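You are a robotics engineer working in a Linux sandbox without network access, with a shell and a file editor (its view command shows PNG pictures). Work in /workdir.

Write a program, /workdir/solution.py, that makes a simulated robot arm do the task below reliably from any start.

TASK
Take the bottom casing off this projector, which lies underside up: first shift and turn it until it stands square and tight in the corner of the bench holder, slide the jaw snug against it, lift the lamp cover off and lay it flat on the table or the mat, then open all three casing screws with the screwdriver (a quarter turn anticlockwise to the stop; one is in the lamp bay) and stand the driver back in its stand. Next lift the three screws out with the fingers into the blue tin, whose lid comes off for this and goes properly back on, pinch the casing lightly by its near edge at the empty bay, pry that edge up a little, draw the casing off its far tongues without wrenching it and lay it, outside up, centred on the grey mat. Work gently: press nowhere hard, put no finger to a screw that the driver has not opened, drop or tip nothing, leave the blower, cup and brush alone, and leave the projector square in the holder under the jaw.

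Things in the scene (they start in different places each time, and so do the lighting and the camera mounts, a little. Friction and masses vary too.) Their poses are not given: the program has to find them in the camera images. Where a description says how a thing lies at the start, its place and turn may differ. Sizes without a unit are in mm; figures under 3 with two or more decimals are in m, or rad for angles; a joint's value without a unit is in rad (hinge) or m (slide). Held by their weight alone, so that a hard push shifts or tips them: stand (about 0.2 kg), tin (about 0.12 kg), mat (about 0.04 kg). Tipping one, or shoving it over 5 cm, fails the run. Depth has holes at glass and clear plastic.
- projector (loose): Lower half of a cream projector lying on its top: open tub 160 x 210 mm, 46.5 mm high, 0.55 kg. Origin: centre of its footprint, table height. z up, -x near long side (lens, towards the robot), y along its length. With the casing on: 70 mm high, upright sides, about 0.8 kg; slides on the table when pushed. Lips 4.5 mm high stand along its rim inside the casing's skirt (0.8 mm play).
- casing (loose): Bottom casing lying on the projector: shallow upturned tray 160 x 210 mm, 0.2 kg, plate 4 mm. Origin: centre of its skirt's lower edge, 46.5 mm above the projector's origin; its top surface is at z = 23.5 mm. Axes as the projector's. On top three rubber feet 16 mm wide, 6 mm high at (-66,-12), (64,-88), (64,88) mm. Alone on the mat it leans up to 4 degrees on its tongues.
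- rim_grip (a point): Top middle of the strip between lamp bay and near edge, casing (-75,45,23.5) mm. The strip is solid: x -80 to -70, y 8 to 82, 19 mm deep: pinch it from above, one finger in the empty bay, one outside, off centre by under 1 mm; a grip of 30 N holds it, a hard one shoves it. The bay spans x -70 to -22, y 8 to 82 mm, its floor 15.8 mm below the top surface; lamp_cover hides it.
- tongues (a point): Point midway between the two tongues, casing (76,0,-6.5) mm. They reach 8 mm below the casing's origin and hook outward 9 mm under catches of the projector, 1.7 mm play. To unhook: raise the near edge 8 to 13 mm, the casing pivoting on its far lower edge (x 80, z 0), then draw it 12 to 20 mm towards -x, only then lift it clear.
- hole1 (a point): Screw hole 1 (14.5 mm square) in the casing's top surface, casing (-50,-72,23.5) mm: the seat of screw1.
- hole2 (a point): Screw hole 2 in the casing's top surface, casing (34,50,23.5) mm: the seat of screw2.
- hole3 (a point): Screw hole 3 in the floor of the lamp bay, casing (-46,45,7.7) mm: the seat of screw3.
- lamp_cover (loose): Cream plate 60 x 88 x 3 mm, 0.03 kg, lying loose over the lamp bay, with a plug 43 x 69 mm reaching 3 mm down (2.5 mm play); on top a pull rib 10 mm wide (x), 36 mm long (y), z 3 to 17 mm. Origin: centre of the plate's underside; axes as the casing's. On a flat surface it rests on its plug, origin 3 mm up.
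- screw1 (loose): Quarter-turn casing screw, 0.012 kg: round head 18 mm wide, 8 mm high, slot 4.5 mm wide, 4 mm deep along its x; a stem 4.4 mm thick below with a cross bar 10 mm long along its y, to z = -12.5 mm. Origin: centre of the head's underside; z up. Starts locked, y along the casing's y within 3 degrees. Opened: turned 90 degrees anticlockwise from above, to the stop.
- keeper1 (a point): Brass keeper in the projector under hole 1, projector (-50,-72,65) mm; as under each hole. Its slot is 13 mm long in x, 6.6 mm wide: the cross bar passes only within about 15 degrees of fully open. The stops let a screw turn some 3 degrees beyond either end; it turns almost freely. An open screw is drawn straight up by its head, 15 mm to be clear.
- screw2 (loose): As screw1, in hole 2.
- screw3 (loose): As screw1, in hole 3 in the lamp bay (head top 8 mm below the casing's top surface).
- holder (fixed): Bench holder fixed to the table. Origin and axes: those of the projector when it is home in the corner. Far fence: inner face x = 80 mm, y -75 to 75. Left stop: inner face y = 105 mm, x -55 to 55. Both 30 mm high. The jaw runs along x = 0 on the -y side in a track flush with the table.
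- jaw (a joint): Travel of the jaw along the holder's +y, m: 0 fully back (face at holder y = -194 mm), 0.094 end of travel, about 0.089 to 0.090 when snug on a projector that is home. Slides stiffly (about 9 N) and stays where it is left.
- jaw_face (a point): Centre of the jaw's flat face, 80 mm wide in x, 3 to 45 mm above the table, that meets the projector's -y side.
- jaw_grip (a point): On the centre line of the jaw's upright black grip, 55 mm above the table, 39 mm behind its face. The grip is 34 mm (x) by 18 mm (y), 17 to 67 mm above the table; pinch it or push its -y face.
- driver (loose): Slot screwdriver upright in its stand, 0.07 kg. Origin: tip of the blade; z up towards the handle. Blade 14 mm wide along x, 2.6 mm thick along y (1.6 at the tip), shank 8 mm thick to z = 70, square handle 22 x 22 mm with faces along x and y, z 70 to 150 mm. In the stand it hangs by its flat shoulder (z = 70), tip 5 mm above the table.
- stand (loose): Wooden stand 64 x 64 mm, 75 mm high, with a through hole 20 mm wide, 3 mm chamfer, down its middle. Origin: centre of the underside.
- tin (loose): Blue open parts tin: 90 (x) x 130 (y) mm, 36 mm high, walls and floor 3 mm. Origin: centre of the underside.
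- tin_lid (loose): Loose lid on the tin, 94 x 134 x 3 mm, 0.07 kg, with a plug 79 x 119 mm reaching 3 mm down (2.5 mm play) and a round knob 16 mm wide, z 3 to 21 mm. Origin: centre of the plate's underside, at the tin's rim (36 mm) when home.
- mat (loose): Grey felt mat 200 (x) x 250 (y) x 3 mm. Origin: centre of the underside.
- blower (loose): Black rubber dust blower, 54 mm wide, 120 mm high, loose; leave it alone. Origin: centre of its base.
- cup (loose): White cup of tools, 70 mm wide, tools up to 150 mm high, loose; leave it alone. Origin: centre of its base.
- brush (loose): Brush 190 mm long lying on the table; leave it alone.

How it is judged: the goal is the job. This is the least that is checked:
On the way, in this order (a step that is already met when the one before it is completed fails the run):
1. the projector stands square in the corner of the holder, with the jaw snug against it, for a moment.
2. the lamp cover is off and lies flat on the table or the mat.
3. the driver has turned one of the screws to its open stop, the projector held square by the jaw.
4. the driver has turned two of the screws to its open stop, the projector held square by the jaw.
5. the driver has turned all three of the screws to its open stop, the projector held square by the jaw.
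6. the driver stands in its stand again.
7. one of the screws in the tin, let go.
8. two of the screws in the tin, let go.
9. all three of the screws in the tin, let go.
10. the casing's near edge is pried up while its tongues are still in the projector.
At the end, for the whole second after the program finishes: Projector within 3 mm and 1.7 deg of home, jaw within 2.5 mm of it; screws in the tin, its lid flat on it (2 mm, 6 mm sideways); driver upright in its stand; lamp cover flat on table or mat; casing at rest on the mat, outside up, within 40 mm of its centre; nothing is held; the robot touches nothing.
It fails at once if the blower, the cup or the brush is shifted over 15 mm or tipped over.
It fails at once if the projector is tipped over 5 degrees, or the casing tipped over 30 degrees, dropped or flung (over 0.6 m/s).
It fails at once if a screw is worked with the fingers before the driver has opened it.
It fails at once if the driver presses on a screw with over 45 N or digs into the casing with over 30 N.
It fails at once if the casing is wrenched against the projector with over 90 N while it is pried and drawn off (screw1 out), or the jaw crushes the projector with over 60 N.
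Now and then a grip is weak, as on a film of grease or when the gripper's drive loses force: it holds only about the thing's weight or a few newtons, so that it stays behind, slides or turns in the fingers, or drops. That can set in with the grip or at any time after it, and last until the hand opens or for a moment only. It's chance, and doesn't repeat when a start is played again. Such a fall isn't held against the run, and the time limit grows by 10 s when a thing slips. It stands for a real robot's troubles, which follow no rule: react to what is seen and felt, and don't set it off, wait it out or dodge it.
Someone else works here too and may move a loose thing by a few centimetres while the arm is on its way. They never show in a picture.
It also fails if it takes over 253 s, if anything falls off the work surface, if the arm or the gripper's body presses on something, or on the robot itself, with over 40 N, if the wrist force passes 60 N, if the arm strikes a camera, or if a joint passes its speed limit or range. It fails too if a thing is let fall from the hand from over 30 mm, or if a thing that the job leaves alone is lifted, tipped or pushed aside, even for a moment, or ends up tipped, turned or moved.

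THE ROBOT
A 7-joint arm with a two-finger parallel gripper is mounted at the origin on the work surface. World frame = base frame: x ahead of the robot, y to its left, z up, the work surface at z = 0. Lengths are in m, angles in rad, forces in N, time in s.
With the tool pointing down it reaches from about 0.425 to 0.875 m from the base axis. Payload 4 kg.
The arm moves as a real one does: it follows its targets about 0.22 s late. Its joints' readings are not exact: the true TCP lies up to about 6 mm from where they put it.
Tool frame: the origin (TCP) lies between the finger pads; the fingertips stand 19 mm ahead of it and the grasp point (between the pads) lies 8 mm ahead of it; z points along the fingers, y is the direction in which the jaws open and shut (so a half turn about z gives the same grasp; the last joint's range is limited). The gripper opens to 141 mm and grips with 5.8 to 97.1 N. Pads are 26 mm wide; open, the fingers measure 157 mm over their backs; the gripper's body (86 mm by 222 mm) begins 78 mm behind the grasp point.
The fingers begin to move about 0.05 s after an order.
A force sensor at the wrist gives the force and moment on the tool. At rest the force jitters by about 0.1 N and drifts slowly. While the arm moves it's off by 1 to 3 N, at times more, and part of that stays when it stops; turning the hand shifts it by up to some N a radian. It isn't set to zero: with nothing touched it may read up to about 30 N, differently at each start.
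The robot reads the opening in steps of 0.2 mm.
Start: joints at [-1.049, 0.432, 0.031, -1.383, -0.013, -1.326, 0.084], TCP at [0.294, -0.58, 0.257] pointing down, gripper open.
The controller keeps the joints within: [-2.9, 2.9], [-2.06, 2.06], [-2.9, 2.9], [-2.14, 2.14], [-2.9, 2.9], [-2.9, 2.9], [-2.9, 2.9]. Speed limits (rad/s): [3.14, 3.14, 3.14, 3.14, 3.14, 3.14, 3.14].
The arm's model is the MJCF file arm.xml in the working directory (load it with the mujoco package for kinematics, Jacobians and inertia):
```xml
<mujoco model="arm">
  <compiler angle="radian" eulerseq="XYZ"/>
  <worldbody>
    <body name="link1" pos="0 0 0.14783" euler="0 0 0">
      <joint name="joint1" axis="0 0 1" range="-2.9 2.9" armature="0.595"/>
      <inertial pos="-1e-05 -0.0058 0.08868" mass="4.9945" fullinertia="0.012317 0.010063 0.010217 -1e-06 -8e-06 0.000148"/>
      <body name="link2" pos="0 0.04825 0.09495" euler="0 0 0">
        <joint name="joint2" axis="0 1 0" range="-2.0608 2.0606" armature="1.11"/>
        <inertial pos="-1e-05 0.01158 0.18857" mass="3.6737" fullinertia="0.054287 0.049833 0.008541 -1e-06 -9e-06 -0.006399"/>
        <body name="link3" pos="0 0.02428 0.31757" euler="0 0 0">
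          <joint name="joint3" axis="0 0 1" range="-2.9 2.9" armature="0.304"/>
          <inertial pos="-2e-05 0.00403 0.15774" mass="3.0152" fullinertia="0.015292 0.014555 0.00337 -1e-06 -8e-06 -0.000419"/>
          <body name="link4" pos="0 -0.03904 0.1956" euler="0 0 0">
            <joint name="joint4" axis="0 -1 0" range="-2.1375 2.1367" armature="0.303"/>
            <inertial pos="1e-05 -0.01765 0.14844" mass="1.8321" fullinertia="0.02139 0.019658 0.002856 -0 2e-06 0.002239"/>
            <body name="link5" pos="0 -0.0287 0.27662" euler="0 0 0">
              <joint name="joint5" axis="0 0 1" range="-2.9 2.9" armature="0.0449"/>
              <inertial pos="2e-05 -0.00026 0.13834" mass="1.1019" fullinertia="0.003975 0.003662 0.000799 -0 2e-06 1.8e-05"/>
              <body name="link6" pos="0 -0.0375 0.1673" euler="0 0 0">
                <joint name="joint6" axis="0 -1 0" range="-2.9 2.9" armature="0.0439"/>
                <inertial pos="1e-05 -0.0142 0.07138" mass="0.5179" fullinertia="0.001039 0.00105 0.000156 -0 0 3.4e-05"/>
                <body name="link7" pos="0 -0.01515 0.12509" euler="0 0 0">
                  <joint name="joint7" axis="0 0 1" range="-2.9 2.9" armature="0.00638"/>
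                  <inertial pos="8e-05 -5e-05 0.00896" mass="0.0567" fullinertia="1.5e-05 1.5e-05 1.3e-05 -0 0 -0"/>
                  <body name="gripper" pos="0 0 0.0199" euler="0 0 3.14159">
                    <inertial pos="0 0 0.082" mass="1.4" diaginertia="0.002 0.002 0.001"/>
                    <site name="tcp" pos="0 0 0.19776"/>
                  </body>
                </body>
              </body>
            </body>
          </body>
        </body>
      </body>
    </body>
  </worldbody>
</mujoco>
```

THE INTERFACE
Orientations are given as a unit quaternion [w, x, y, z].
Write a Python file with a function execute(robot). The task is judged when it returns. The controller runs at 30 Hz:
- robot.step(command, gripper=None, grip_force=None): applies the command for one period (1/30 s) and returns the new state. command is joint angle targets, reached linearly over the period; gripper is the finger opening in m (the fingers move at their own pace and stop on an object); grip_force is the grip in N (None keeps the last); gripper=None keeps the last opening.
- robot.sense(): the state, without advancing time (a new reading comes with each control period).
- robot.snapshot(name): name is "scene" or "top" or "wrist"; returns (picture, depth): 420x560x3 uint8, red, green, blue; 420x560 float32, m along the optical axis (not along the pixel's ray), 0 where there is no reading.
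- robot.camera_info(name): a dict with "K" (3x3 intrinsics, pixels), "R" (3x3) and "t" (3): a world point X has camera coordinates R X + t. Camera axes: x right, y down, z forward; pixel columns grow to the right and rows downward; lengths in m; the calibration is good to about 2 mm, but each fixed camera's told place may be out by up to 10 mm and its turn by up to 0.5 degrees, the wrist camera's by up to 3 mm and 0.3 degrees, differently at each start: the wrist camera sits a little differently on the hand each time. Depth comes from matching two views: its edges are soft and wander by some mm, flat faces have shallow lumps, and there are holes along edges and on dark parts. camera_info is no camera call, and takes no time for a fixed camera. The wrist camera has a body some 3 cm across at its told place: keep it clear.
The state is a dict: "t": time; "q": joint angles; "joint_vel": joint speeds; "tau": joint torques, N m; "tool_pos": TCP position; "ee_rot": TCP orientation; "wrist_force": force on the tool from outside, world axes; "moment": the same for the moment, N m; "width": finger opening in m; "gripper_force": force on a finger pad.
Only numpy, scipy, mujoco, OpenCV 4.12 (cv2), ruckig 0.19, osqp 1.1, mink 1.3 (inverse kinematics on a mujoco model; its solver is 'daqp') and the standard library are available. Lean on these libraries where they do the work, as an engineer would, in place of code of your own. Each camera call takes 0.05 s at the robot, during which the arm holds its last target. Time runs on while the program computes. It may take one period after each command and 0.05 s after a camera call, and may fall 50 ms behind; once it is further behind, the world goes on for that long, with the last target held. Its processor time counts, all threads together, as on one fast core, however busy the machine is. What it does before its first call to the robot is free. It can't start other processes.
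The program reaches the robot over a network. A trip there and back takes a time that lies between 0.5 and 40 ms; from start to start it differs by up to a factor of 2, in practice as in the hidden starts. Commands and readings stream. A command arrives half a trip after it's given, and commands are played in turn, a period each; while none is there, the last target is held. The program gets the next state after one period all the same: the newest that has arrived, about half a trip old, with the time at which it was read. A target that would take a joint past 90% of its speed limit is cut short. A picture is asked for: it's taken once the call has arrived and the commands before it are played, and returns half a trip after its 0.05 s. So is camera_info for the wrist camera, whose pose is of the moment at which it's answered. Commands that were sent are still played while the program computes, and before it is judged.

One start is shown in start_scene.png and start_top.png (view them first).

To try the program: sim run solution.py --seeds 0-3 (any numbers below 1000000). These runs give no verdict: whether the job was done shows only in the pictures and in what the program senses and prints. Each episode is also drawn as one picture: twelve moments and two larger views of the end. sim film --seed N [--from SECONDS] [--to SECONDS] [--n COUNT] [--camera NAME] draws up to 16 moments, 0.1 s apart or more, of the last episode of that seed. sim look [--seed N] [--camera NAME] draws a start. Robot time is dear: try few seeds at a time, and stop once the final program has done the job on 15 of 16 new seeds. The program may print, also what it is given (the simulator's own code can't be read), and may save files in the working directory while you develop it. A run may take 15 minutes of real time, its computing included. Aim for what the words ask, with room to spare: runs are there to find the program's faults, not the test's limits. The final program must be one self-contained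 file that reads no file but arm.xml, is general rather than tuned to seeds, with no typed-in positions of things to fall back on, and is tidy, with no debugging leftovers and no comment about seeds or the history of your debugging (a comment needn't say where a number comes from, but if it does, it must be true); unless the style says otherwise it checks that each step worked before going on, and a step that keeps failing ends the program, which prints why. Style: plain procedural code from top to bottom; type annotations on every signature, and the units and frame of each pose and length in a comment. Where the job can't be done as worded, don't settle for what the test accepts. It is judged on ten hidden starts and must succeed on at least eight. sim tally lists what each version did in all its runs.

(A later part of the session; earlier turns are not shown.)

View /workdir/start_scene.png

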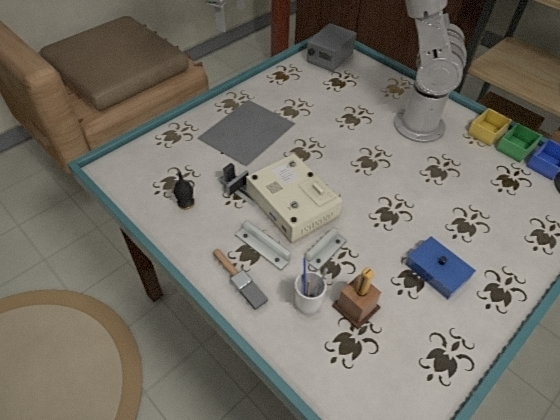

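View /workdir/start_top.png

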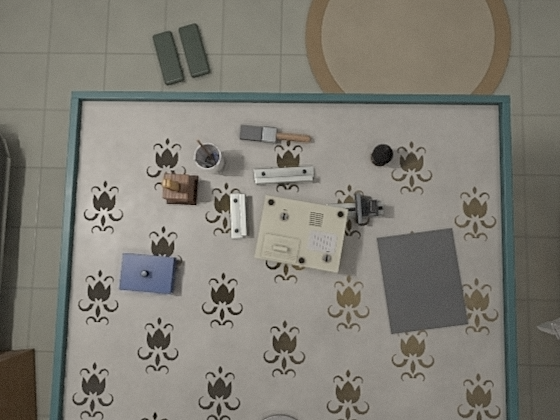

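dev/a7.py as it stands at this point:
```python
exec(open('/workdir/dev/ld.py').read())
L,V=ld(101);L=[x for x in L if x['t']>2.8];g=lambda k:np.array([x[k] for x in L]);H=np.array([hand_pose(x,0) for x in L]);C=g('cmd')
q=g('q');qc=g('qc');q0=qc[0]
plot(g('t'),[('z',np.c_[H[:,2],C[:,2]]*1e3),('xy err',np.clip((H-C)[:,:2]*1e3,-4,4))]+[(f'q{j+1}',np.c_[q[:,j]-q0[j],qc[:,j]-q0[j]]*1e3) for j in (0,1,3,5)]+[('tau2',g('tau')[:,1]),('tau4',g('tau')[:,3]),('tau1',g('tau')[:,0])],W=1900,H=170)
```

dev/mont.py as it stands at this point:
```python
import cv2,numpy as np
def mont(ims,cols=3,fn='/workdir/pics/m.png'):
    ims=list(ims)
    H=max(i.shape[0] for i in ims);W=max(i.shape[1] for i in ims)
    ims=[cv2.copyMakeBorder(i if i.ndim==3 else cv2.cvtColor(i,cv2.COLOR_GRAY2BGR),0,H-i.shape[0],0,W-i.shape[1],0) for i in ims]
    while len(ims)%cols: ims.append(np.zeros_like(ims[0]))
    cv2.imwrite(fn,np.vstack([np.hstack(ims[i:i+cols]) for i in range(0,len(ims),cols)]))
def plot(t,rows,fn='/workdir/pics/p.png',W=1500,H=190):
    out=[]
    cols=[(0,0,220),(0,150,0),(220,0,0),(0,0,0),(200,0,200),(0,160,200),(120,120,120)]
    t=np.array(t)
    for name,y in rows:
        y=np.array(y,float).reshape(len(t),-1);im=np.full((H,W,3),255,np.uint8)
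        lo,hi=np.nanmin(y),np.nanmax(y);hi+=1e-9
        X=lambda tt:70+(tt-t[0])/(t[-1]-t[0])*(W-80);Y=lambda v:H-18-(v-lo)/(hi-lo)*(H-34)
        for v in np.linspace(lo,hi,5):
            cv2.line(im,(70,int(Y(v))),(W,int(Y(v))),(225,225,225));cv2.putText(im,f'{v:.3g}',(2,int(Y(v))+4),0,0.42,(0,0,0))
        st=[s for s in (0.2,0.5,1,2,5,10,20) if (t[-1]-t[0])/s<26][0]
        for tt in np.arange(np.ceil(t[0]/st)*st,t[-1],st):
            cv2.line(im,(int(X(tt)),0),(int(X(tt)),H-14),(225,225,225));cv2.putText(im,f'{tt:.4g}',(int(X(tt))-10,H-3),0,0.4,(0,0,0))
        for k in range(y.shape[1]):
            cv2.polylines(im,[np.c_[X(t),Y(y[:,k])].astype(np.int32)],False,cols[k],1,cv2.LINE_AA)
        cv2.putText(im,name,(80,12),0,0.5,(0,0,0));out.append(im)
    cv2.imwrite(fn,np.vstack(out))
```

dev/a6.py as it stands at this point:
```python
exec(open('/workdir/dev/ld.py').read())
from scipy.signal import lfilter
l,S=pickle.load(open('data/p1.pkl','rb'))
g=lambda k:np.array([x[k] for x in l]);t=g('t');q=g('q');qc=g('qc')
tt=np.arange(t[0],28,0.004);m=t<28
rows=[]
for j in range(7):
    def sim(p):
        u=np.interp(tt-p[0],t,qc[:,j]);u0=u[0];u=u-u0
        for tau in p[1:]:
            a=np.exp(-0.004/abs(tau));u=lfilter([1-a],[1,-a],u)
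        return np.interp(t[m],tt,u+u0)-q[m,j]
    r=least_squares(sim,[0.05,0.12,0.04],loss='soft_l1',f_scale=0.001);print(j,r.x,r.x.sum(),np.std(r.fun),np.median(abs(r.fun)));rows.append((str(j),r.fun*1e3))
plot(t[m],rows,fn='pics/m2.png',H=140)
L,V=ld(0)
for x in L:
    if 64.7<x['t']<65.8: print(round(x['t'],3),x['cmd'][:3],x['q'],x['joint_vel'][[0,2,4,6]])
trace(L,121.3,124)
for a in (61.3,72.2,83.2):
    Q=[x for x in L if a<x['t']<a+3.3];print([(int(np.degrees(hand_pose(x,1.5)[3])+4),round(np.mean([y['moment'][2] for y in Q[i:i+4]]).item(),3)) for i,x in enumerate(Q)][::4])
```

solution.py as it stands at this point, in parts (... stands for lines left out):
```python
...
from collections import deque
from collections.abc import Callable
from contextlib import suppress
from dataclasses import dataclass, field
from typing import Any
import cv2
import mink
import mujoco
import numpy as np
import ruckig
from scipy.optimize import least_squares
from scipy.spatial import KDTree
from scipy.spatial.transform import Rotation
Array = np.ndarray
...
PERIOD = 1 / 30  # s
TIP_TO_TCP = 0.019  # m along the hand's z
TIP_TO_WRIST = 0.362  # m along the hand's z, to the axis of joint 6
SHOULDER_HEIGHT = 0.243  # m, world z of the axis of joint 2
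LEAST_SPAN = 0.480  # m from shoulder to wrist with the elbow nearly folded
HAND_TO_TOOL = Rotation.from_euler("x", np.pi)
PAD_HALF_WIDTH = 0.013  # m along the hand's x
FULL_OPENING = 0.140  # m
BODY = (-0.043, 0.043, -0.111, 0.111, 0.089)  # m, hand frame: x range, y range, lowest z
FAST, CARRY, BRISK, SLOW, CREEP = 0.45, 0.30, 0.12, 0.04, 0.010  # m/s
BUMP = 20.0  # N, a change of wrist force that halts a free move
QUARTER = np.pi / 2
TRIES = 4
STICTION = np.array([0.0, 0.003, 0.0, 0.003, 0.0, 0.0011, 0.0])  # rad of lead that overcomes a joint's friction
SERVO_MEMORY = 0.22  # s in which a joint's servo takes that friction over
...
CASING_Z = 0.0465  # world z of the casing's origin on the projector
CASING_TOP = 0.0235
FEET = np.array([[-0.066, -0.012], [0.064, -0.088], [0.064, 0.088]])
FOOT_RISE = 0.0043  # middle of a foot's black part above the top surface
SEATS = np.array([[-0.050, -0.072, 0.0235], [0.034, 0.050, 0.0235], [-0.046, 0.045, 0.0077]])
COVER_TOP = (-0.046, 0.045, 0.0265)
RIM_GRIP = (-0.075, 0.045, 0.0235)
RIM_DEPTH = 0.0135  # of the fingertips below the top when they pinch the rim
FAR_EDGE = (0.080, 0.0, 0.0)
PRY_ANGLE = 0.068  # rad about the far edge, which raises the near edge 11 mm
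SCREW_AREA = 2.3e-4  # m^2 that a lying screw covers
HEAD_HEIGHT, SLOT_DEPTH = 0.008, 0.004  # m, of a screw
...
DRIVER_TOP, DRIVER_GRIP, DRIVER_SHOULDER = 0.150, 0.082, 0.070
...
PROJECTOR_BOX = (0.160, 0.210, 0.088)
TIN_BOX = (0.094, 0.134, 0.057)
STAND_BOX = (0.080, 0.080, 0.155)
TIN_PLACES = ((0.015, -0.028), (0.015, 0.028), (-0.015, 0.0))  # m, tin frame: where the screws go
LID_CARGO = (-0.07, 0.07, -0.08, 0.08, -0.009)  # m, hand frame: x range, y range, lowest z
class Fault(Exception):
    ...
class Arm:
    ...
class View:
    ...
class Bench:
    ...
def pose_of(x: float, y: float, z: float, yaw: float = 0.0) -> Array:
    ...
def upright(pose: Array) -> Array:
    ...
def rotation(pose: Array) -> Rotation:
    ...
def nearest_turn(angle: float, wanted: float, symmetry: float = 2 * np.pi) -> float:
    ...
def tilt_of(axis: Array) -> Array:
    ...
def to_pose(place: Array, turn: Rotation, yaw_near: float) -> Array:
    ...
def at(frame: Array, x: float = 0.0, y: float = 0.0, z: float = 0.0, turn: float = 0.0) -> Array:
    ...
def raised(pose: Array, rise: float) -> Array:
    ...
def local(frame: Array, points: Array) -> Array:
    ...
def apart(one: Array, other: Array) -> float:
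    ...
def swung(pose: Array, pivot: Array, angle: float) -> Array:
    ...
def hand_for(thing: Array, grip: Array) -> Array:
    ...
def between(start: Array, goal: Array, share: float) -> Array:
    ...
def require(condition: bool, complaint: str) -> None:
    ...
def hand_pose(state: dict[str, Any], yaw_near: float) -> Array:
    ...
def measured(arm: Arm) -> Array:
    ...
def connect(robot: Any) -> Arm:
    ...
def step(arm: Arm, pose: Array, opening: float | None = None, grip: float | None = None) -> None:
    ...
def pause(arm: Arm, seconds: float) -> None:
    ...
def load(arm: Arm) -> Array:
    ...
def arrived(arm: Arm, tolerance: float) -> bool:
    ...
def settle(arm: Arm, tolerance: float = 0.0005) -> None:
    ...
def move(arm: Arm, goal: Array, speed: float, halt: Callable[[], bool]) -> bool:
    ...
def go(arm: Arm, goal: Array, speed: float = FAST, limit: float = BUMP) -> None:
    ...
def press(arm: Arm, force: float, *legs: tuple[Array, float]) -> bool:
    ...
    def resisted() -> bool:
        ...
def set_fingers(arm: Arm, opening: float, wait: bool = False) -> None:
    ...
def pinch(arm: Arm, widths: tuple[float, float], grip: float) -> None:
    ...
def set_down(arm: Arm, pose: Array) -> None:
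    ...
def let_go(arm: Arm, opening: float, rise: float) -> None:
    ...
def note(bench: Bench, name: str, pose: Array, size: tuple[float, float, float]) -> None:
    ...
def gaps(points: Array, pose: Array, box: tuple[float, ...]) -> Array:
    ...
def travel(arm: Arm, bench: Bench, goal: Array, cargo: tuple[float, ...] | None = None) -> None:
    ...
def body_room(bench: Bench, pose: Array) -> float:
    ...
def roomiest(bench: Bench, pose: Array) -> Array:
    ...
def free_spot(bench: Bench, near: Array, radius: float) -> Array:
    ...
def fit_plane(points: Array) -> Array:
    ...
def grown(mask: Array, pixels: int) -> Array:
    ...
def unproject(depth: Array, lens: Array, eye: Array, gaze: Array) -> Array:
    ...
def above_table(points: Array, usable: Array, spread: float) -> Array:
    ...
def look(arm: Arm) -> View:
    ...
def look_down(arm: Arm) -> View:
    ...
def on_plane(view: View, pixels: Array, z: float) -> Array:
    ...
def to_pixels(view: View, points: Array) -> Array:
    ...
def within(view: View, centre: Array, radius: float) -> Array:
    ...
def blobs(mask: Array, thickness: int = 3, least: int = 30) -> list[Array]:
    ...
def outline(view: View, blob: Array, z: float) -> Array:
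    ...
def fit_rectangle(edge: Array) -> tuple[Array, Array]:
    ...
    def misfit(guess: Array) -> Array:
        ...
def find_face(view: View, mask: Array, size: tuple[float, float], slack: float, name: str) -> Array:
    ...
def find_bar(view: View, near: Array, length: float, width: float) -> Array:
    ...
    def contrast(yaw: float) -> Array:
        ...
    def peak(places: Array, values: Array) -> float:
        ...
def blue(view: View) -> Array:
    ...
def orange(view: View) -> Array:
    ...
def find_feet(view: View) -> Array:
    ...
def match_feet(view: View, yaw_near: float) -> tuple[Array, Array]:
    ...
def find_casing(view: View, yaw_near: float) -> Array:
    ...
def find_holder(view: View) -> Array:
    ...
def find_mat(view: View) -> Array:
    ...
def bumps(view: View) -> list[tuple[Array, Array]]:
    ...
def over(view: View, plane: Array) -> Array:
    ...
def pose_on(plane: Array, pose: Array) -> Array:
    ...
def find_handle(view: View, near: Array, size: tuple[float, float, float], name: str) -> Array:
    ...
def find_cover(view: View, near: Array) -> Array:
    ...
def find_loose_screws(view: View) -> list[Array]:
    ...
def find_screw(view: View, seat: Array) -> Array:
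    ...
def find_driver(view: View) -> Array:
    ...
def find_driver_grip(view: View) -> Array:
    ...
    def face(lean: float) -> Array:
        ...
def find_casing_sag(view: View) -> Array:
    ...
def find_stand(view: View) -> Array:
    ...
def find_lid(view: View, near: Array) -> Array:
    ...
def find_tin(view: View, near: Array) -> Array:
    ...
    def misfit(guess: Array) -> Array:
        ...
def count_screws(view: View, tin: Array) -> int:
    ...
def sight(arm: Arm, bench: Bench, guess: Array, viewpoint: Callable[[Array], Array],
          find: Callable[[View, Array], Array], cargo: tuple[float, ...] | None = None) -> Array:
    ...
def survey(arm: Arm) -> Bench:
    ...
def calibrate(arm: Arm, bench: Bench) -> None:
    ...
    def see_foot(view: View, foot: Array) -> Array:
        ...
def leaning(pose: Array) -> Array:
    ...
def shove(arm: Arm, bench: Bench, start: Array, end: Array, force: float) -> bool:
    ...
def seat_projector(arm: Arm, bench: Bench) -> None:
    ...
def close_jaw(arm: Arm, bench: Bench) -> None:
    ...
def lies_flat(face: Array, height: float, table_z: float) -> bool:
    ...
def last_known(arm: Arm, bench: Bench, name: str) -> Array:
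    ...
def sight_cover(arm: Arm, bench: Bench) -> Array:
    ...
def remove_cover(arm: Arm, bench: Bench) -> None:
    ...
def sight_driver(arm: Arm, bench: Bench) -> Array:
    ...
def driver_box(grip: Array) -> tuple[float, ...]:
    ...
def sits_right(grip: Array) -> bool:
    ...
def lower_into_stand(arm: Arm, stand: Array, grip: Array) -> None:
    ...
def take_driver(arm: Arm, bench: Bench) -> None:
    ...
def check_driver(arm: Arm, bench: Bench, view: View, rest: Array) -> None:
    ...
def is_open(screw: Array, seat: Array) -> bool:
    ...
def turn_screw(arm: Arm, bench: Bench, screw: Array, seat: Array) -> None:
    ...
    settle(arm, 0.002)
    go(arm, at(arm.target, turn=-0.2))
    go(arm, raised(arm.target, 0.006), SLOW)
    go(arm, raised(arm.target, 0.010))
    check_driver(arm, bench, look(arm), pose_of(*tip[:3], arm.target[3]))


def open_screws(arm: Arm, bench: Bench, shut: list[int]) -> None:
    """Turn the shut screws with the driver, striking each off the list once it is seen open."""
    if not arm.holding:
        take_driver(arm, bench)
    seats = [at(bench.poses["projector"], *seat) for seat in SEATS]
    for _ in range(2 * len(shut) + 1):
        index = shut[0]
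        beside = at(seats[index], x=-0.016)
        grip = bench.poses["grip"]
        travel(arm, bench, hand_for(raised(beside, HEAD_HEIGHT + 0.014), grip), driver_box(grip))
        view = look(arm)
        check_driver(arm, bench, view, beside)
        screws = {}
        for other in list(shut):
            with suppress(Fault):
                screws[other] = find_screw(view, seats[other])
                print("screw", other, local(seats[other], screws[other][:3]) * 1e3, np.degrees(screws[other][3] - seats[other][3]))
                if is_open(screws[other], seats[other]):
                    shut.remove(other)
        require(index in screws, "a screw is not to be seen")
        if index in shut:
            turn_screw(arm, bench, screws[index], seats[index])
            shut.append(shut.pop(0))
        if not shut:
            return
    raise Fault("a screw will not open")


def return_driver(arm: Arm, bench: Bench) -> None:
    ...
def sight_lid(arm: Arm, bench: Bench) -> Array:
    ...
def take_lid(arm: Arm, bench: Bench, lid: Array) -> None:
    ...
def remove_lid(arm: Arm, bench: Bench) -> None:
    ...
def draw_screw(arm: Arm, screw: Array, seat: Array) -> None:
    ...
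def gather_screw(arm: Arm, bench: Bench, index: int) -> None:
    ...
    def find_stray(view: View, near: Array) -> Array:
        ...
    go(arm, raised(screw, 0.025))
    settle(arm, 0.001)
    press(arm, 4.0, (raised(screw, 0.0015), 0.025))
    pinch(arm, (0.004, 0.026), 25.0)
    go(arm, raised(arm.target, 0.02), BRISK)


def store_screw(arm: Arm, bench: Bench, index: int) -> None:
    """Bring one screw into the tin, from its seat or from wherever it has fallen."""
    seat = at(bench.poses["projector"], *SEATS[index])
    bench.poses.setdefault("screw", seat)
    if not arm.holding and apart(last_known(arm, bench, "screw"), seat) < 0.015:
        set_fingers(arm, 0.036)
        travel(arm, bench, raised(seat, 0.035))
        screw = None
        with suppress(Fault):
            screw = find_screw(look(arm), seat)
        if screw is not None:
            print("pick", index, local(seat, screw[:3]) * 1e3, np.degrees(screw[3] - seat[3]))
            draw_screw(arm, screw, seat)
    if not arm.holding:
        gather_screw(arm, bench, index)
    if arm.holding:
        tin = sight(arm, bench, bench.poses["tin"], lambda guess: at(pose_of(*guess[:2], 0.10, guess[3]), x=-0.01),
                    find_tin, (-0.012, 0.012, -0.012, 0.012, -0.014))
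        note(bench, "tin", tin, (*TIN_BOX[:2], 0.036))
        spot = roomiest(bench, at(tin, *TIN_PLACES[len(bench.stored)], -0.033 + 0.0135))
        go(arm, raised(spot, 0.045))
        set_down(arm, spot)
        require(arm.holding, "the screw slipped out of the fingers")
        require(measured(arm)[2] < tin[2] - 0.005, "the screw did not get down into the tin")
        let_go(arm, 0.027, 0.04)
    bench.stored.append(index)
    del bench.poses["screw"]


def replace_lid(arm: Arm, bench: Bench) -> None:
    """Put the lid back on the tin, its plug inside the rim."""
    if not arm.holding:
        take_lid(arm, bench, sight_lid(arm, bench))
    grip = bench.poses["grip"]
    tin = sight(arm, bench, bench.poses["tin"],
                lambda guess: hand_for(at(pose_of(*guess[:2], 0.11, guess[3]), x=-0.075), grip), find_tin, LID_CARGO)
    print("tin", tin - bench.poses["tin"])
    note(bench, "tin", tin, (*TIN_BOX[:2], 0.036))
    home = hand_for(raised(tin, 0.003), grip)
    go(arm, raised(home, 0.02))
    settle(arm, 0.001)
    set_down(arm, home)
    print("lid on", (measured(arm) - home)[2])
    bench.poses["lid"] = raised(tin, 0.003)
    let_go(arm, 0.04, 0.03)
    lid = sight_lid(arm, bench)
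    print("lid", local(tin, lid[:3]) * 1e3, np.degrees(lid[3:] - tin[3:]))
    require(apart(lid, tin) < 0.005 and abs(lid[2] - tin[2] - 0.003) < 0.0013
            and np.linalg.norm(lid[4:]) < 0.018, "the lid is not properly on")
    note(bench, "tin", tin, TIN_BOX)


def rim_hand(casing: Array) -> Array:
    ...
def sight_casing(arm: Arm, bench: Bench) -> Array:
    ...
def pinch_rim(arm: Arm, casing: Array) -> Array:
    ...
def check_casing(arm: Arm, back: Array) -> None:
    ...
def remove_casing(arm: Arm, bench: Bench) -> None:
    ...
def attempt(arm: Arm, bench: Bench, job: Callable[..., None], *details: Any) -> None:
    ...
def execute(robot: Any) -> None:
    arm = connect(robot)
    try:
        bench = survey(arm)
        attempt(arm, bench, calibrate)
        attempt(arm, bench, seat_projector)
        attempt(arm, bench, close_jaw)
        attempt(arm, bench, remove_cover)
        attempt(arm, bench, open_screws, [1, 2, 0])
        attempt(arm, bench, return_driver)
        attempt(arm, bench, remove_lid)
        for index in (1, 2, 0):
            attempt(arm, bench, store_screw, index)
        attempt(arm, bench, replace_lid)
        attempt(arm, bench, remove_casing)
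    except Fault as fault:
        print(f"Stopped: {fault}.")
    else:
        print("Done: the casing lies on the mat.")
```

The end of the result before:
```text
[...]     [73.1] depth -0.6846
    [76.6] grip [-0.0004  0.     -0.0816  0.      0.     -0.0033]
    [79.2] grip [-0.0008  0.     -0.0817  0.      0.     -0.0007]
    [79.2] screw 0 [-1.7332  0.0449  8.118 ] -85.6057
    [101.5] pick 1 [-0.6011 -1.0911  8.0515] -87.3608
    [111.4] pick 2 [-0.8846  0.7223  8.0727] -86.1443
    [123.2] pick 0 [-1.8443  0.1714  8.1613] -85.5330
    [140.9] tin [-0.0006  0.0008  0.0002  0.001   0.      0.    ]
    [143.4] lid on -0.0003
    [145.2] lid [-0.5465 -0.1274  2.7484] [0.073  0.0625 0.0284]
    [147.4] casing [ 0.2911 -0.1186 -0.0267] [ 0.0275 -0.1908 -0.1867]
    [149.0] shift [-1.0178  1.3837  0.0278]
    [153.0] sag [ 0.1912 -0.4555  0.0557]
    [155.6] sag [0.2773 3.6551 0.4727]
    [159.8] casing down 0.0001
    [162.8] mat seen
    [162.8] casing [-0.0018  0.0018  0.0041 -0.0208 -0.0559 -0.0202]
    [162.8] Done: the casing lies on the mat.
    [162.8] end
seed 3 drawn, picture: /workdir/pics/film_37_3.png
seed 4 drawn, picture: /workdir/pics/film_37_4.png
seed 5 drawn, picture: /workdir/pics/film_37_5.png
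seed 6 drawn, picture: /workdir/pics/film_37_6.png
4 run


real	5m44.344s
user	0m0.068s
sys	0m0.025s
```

```bash
cd /workdir; python - <<'E'
exec(open('/workdir/dev/ld.py').read())
ims=[];P=[]
for s,a,b in ((3,156.5,161),(4,154,159.5),(5,154.5,160)):
    L,V=ld(s)
    L=[x for x in L if a<=x['t']<=b];g=lambda k:np.array([x[k] for x in L]);H=np.array([hand_pose(x,x['cmd'][3]) for x in L])
    plot(g('t'),[('pos',(H[:,:3]-H[0,:3])*1e3),('F',g('wrist_force')-L[0]['wrist_force']),('M',g('moment')-L[0]['moment']),('w',np.clip(g('width')*1e3,8,14)),('gf',g('gripper_force'))],W=660);P.append(cv2.imread('pics/p.png'))
    if s!=4: ims+=[lab(v,s) for v in V if (128<v.t<140)]
mont(P,fn='pics/p.png');mont(ims,4)
E
```

View /workdir/pics/p.png

View /workdir/pics/m.png

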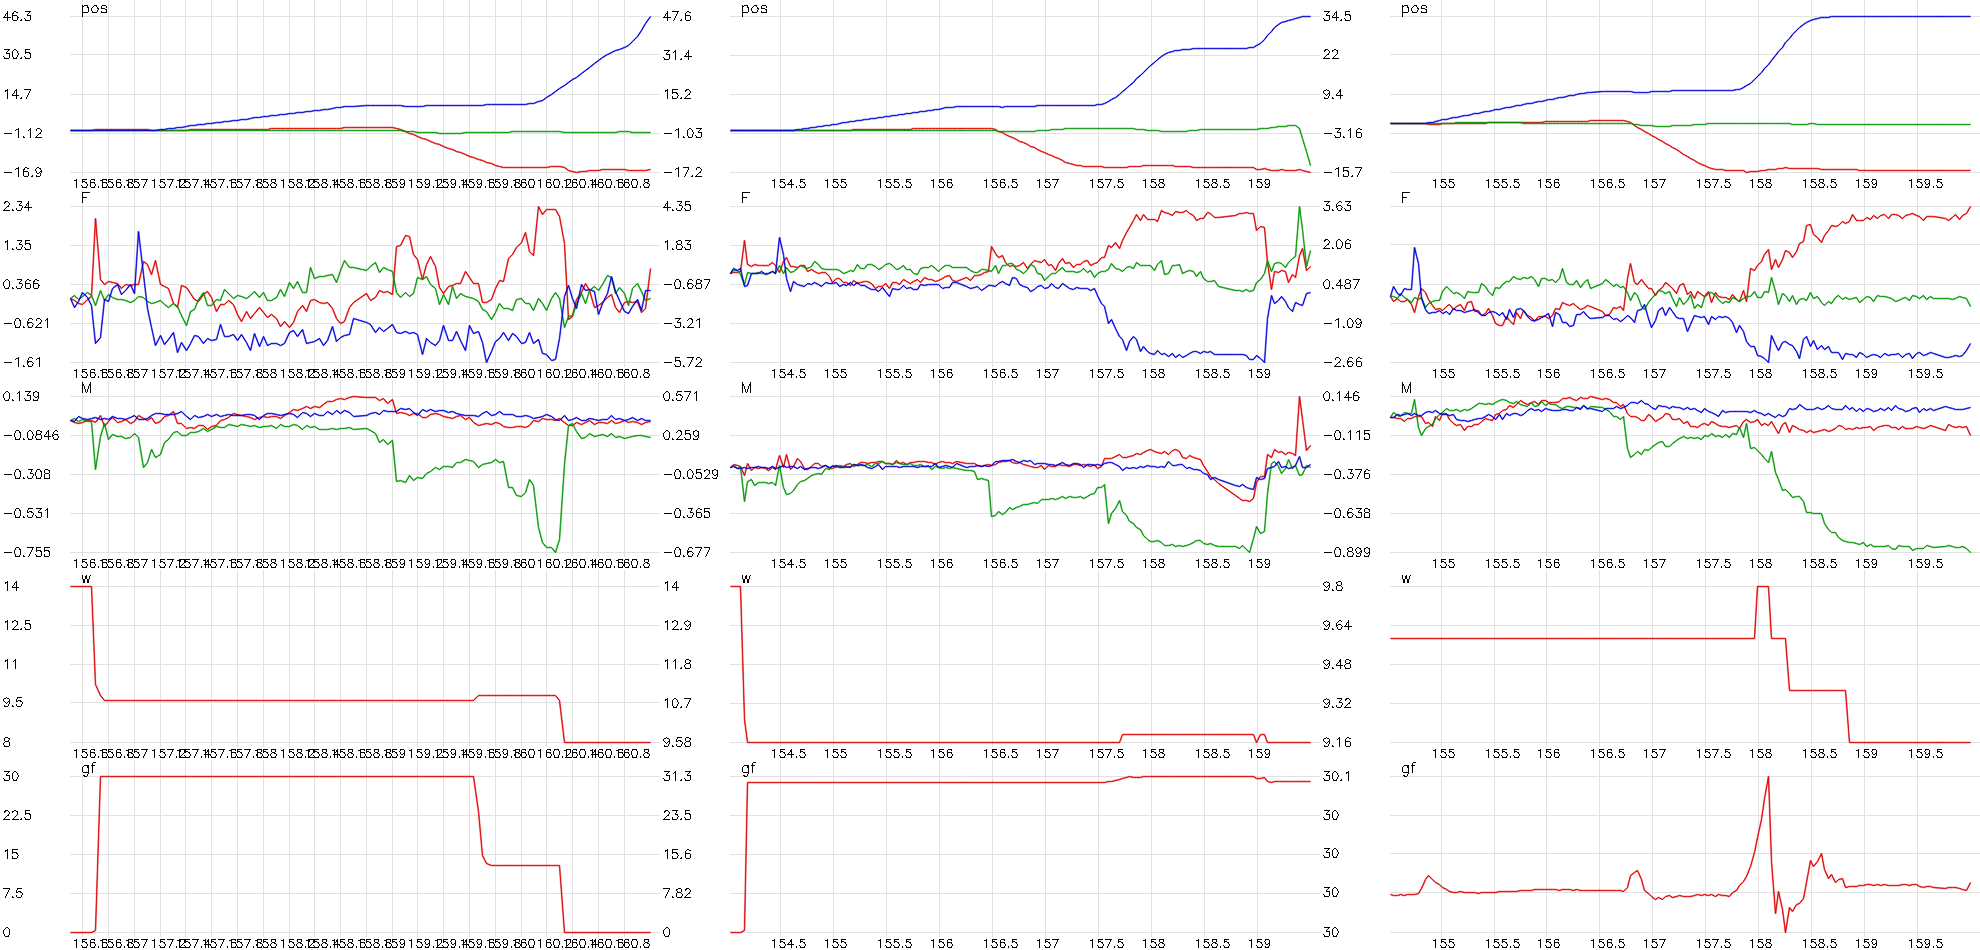

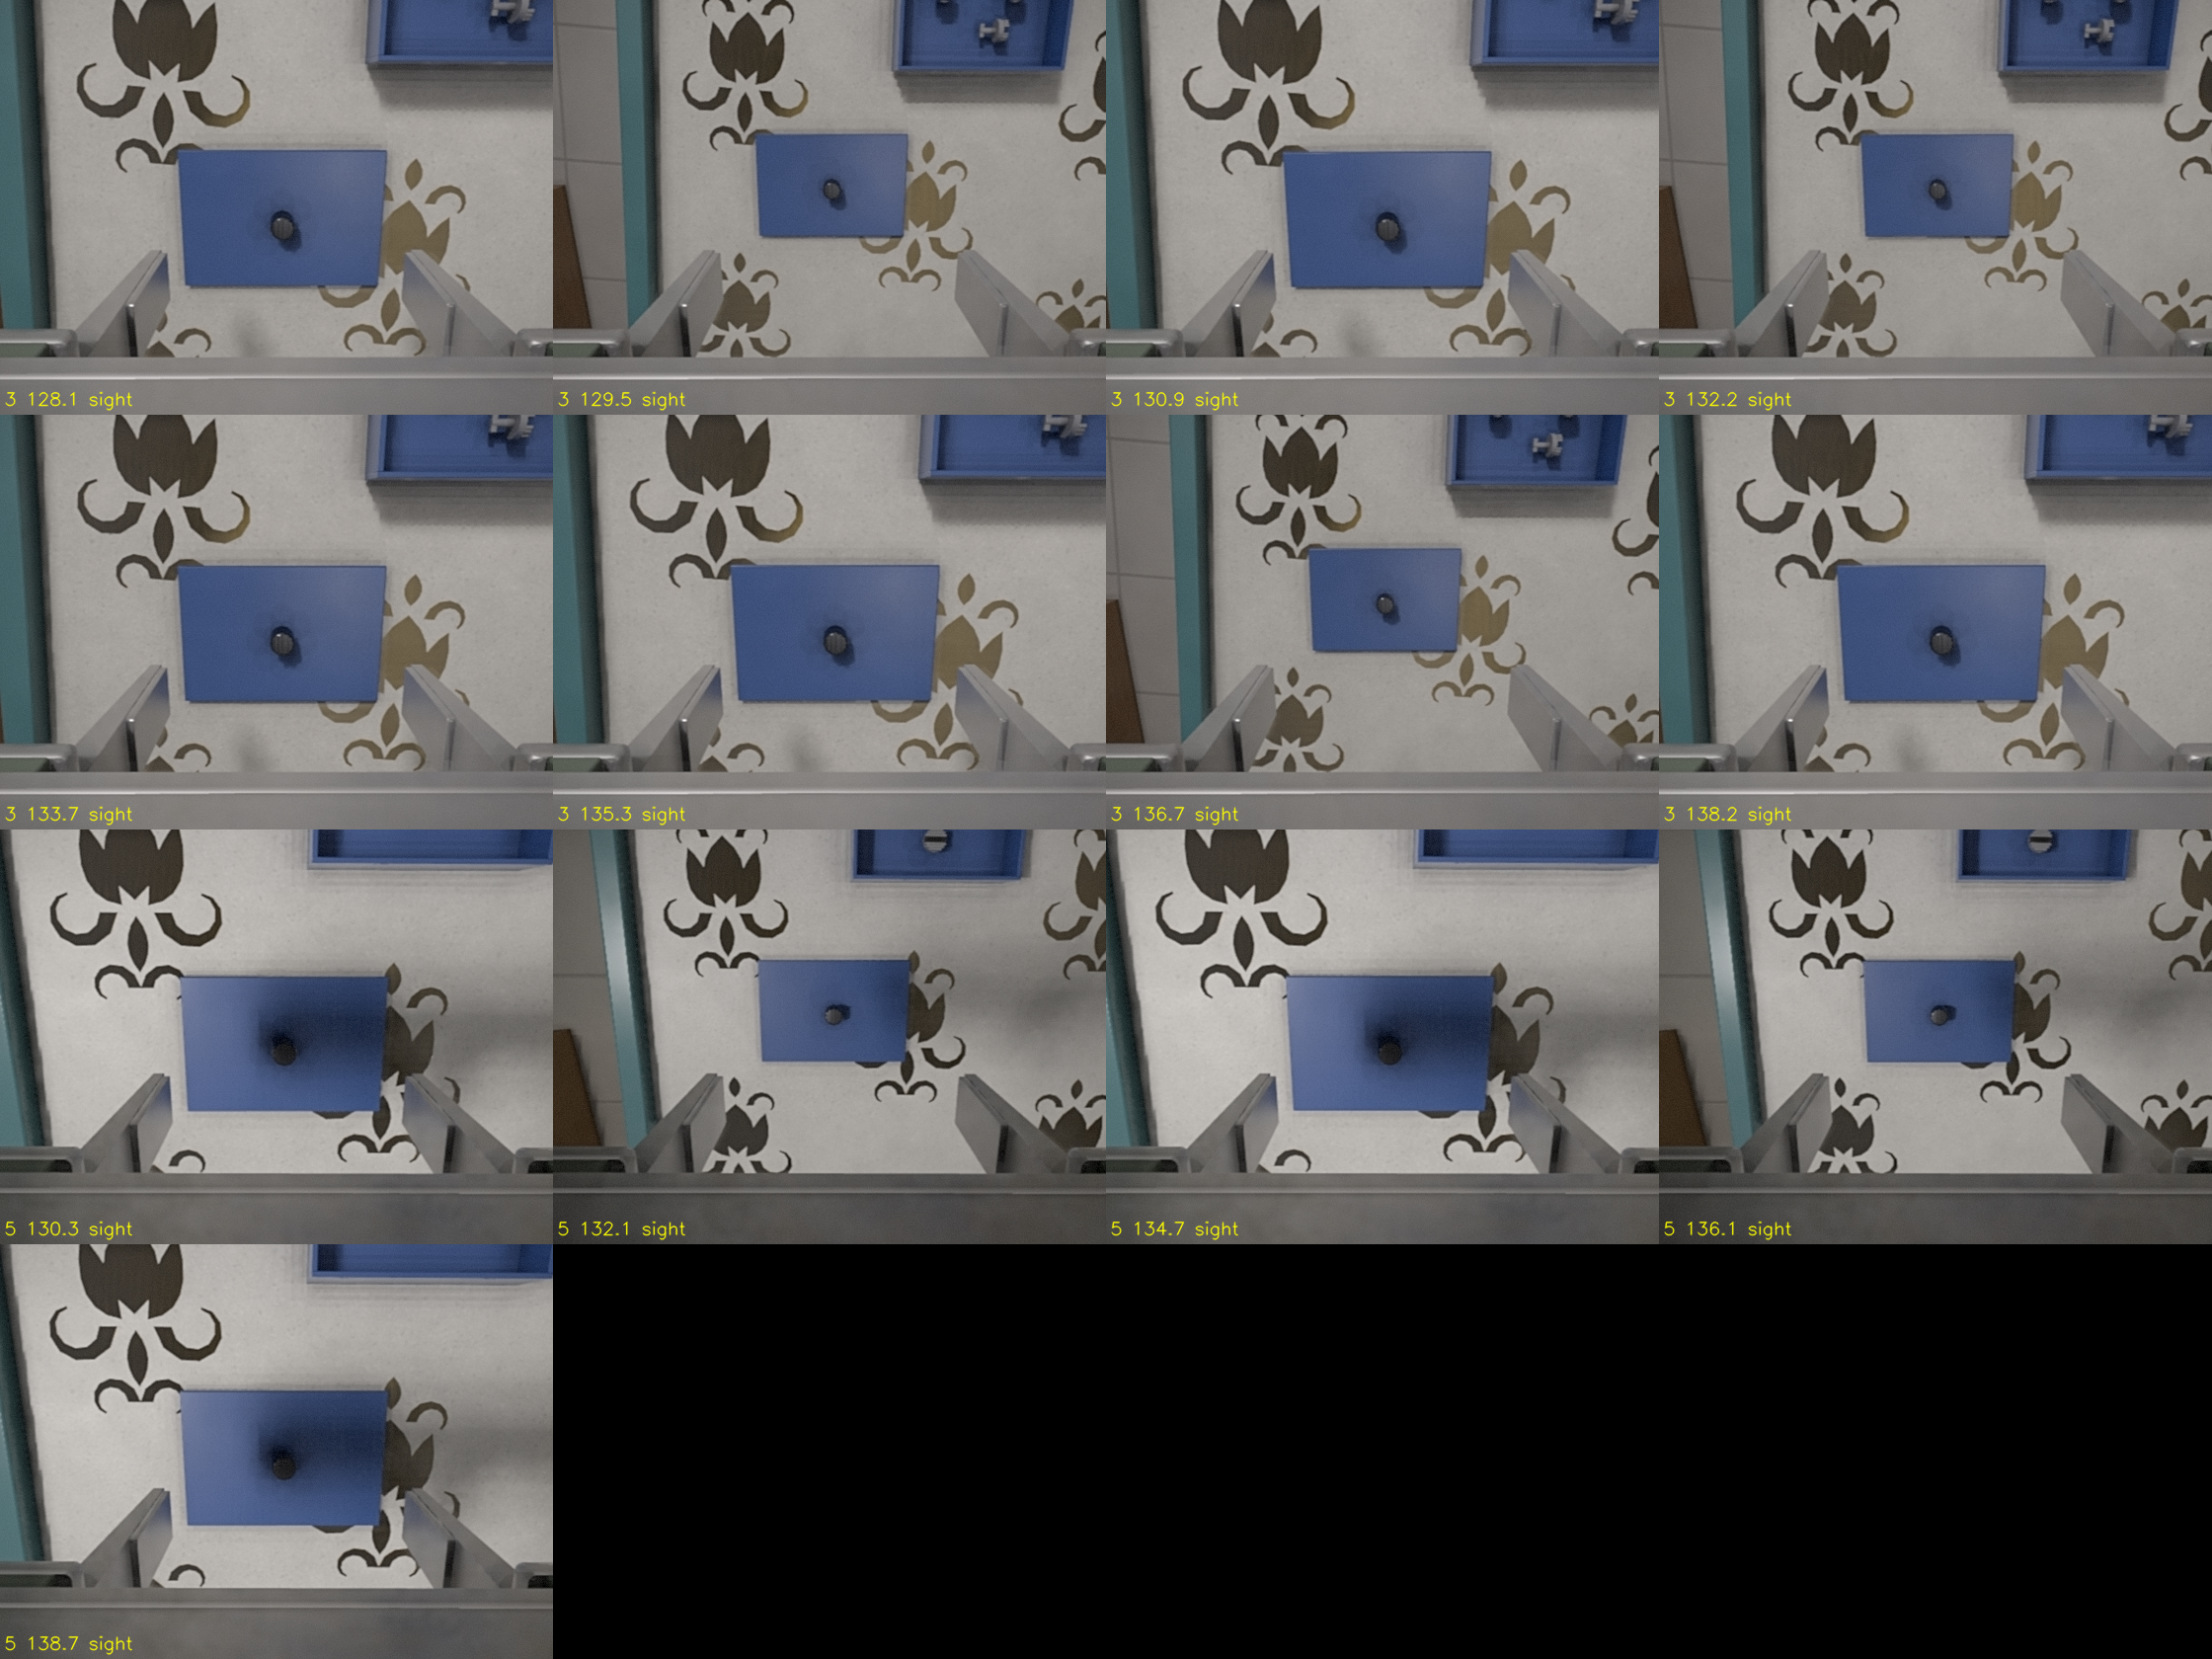

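```bash
cd /workdir; python - <<'E'
exec(open('/workdir/dev/ld.py').read())
ims=[]
for s in (3,4,5,6):
    L,V=ld(s)
    g=lambda k:np.array([x[k] for x in L]);gf=g('gripper_force');t=g('t');w=g('width')
    for i,v in enumerate(V):
        if v.fn[0]=='store_screw' or (v.fn[0]=='open_screws' and abs(v.hand[2]-0.158)<0.004):
            c=at(v.hand,x=0.016*(v.fn[0]=='open_screws'));c[2]-=0.027 if v.fn[0]=='store_screw' else 0.096
            u,r=to_pixels(v,c[:3]).astype(int);k=40
            ims.append(cv2.resize(np.hstack([v.rgb[r-k:r+k,u-k:u+k,::-1],hm(v,c[2]-0.012,c[2]+0.004)[r-k:r+k,u-k:u+k]]),None,fx=2.6,fy=2.6))
        if 'sight' in v.fn[0] and ('store_screw' in v.fn or 'replace_lid' in v.fn):
            try:
                tin=find_tin(v,v.hand);print(s,i,count_screws(v,tin),end=' | ')
            except Fault: pass
mont(ims,4)
L,V=ld(6);mont([lab(V[i]) for i in (-10,-8)]+[hm(V[i],0,0.04) for i in (-10,-8)],2,fn='pics/m2.png')
E
```

View /workdir/pics/m.png

View /workdir/pics/m2.png

```text
3 25 0 | 3 27 1 | 3 29 2 | 3 30 1 | 3 31 1 | 3 33 1 | 3 34 1 | 3 35 1 | 3 36 1 | 3 37 1 | 3 38 3 | 4 26 0 | 4 28 1 | 4 30 2 | 4 31 2 | 4 32 2 | 4 33 3 | 5 25 0 | 5 27 1 | 5 29 2 | 5 30 0 | 5 31 1 | 5 32 0 | 5 33 1 | 5 34 0 | 5 35 3 | 6 25 0 | 6 27 1 | 6 29 2 | 6 31 3 |
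```

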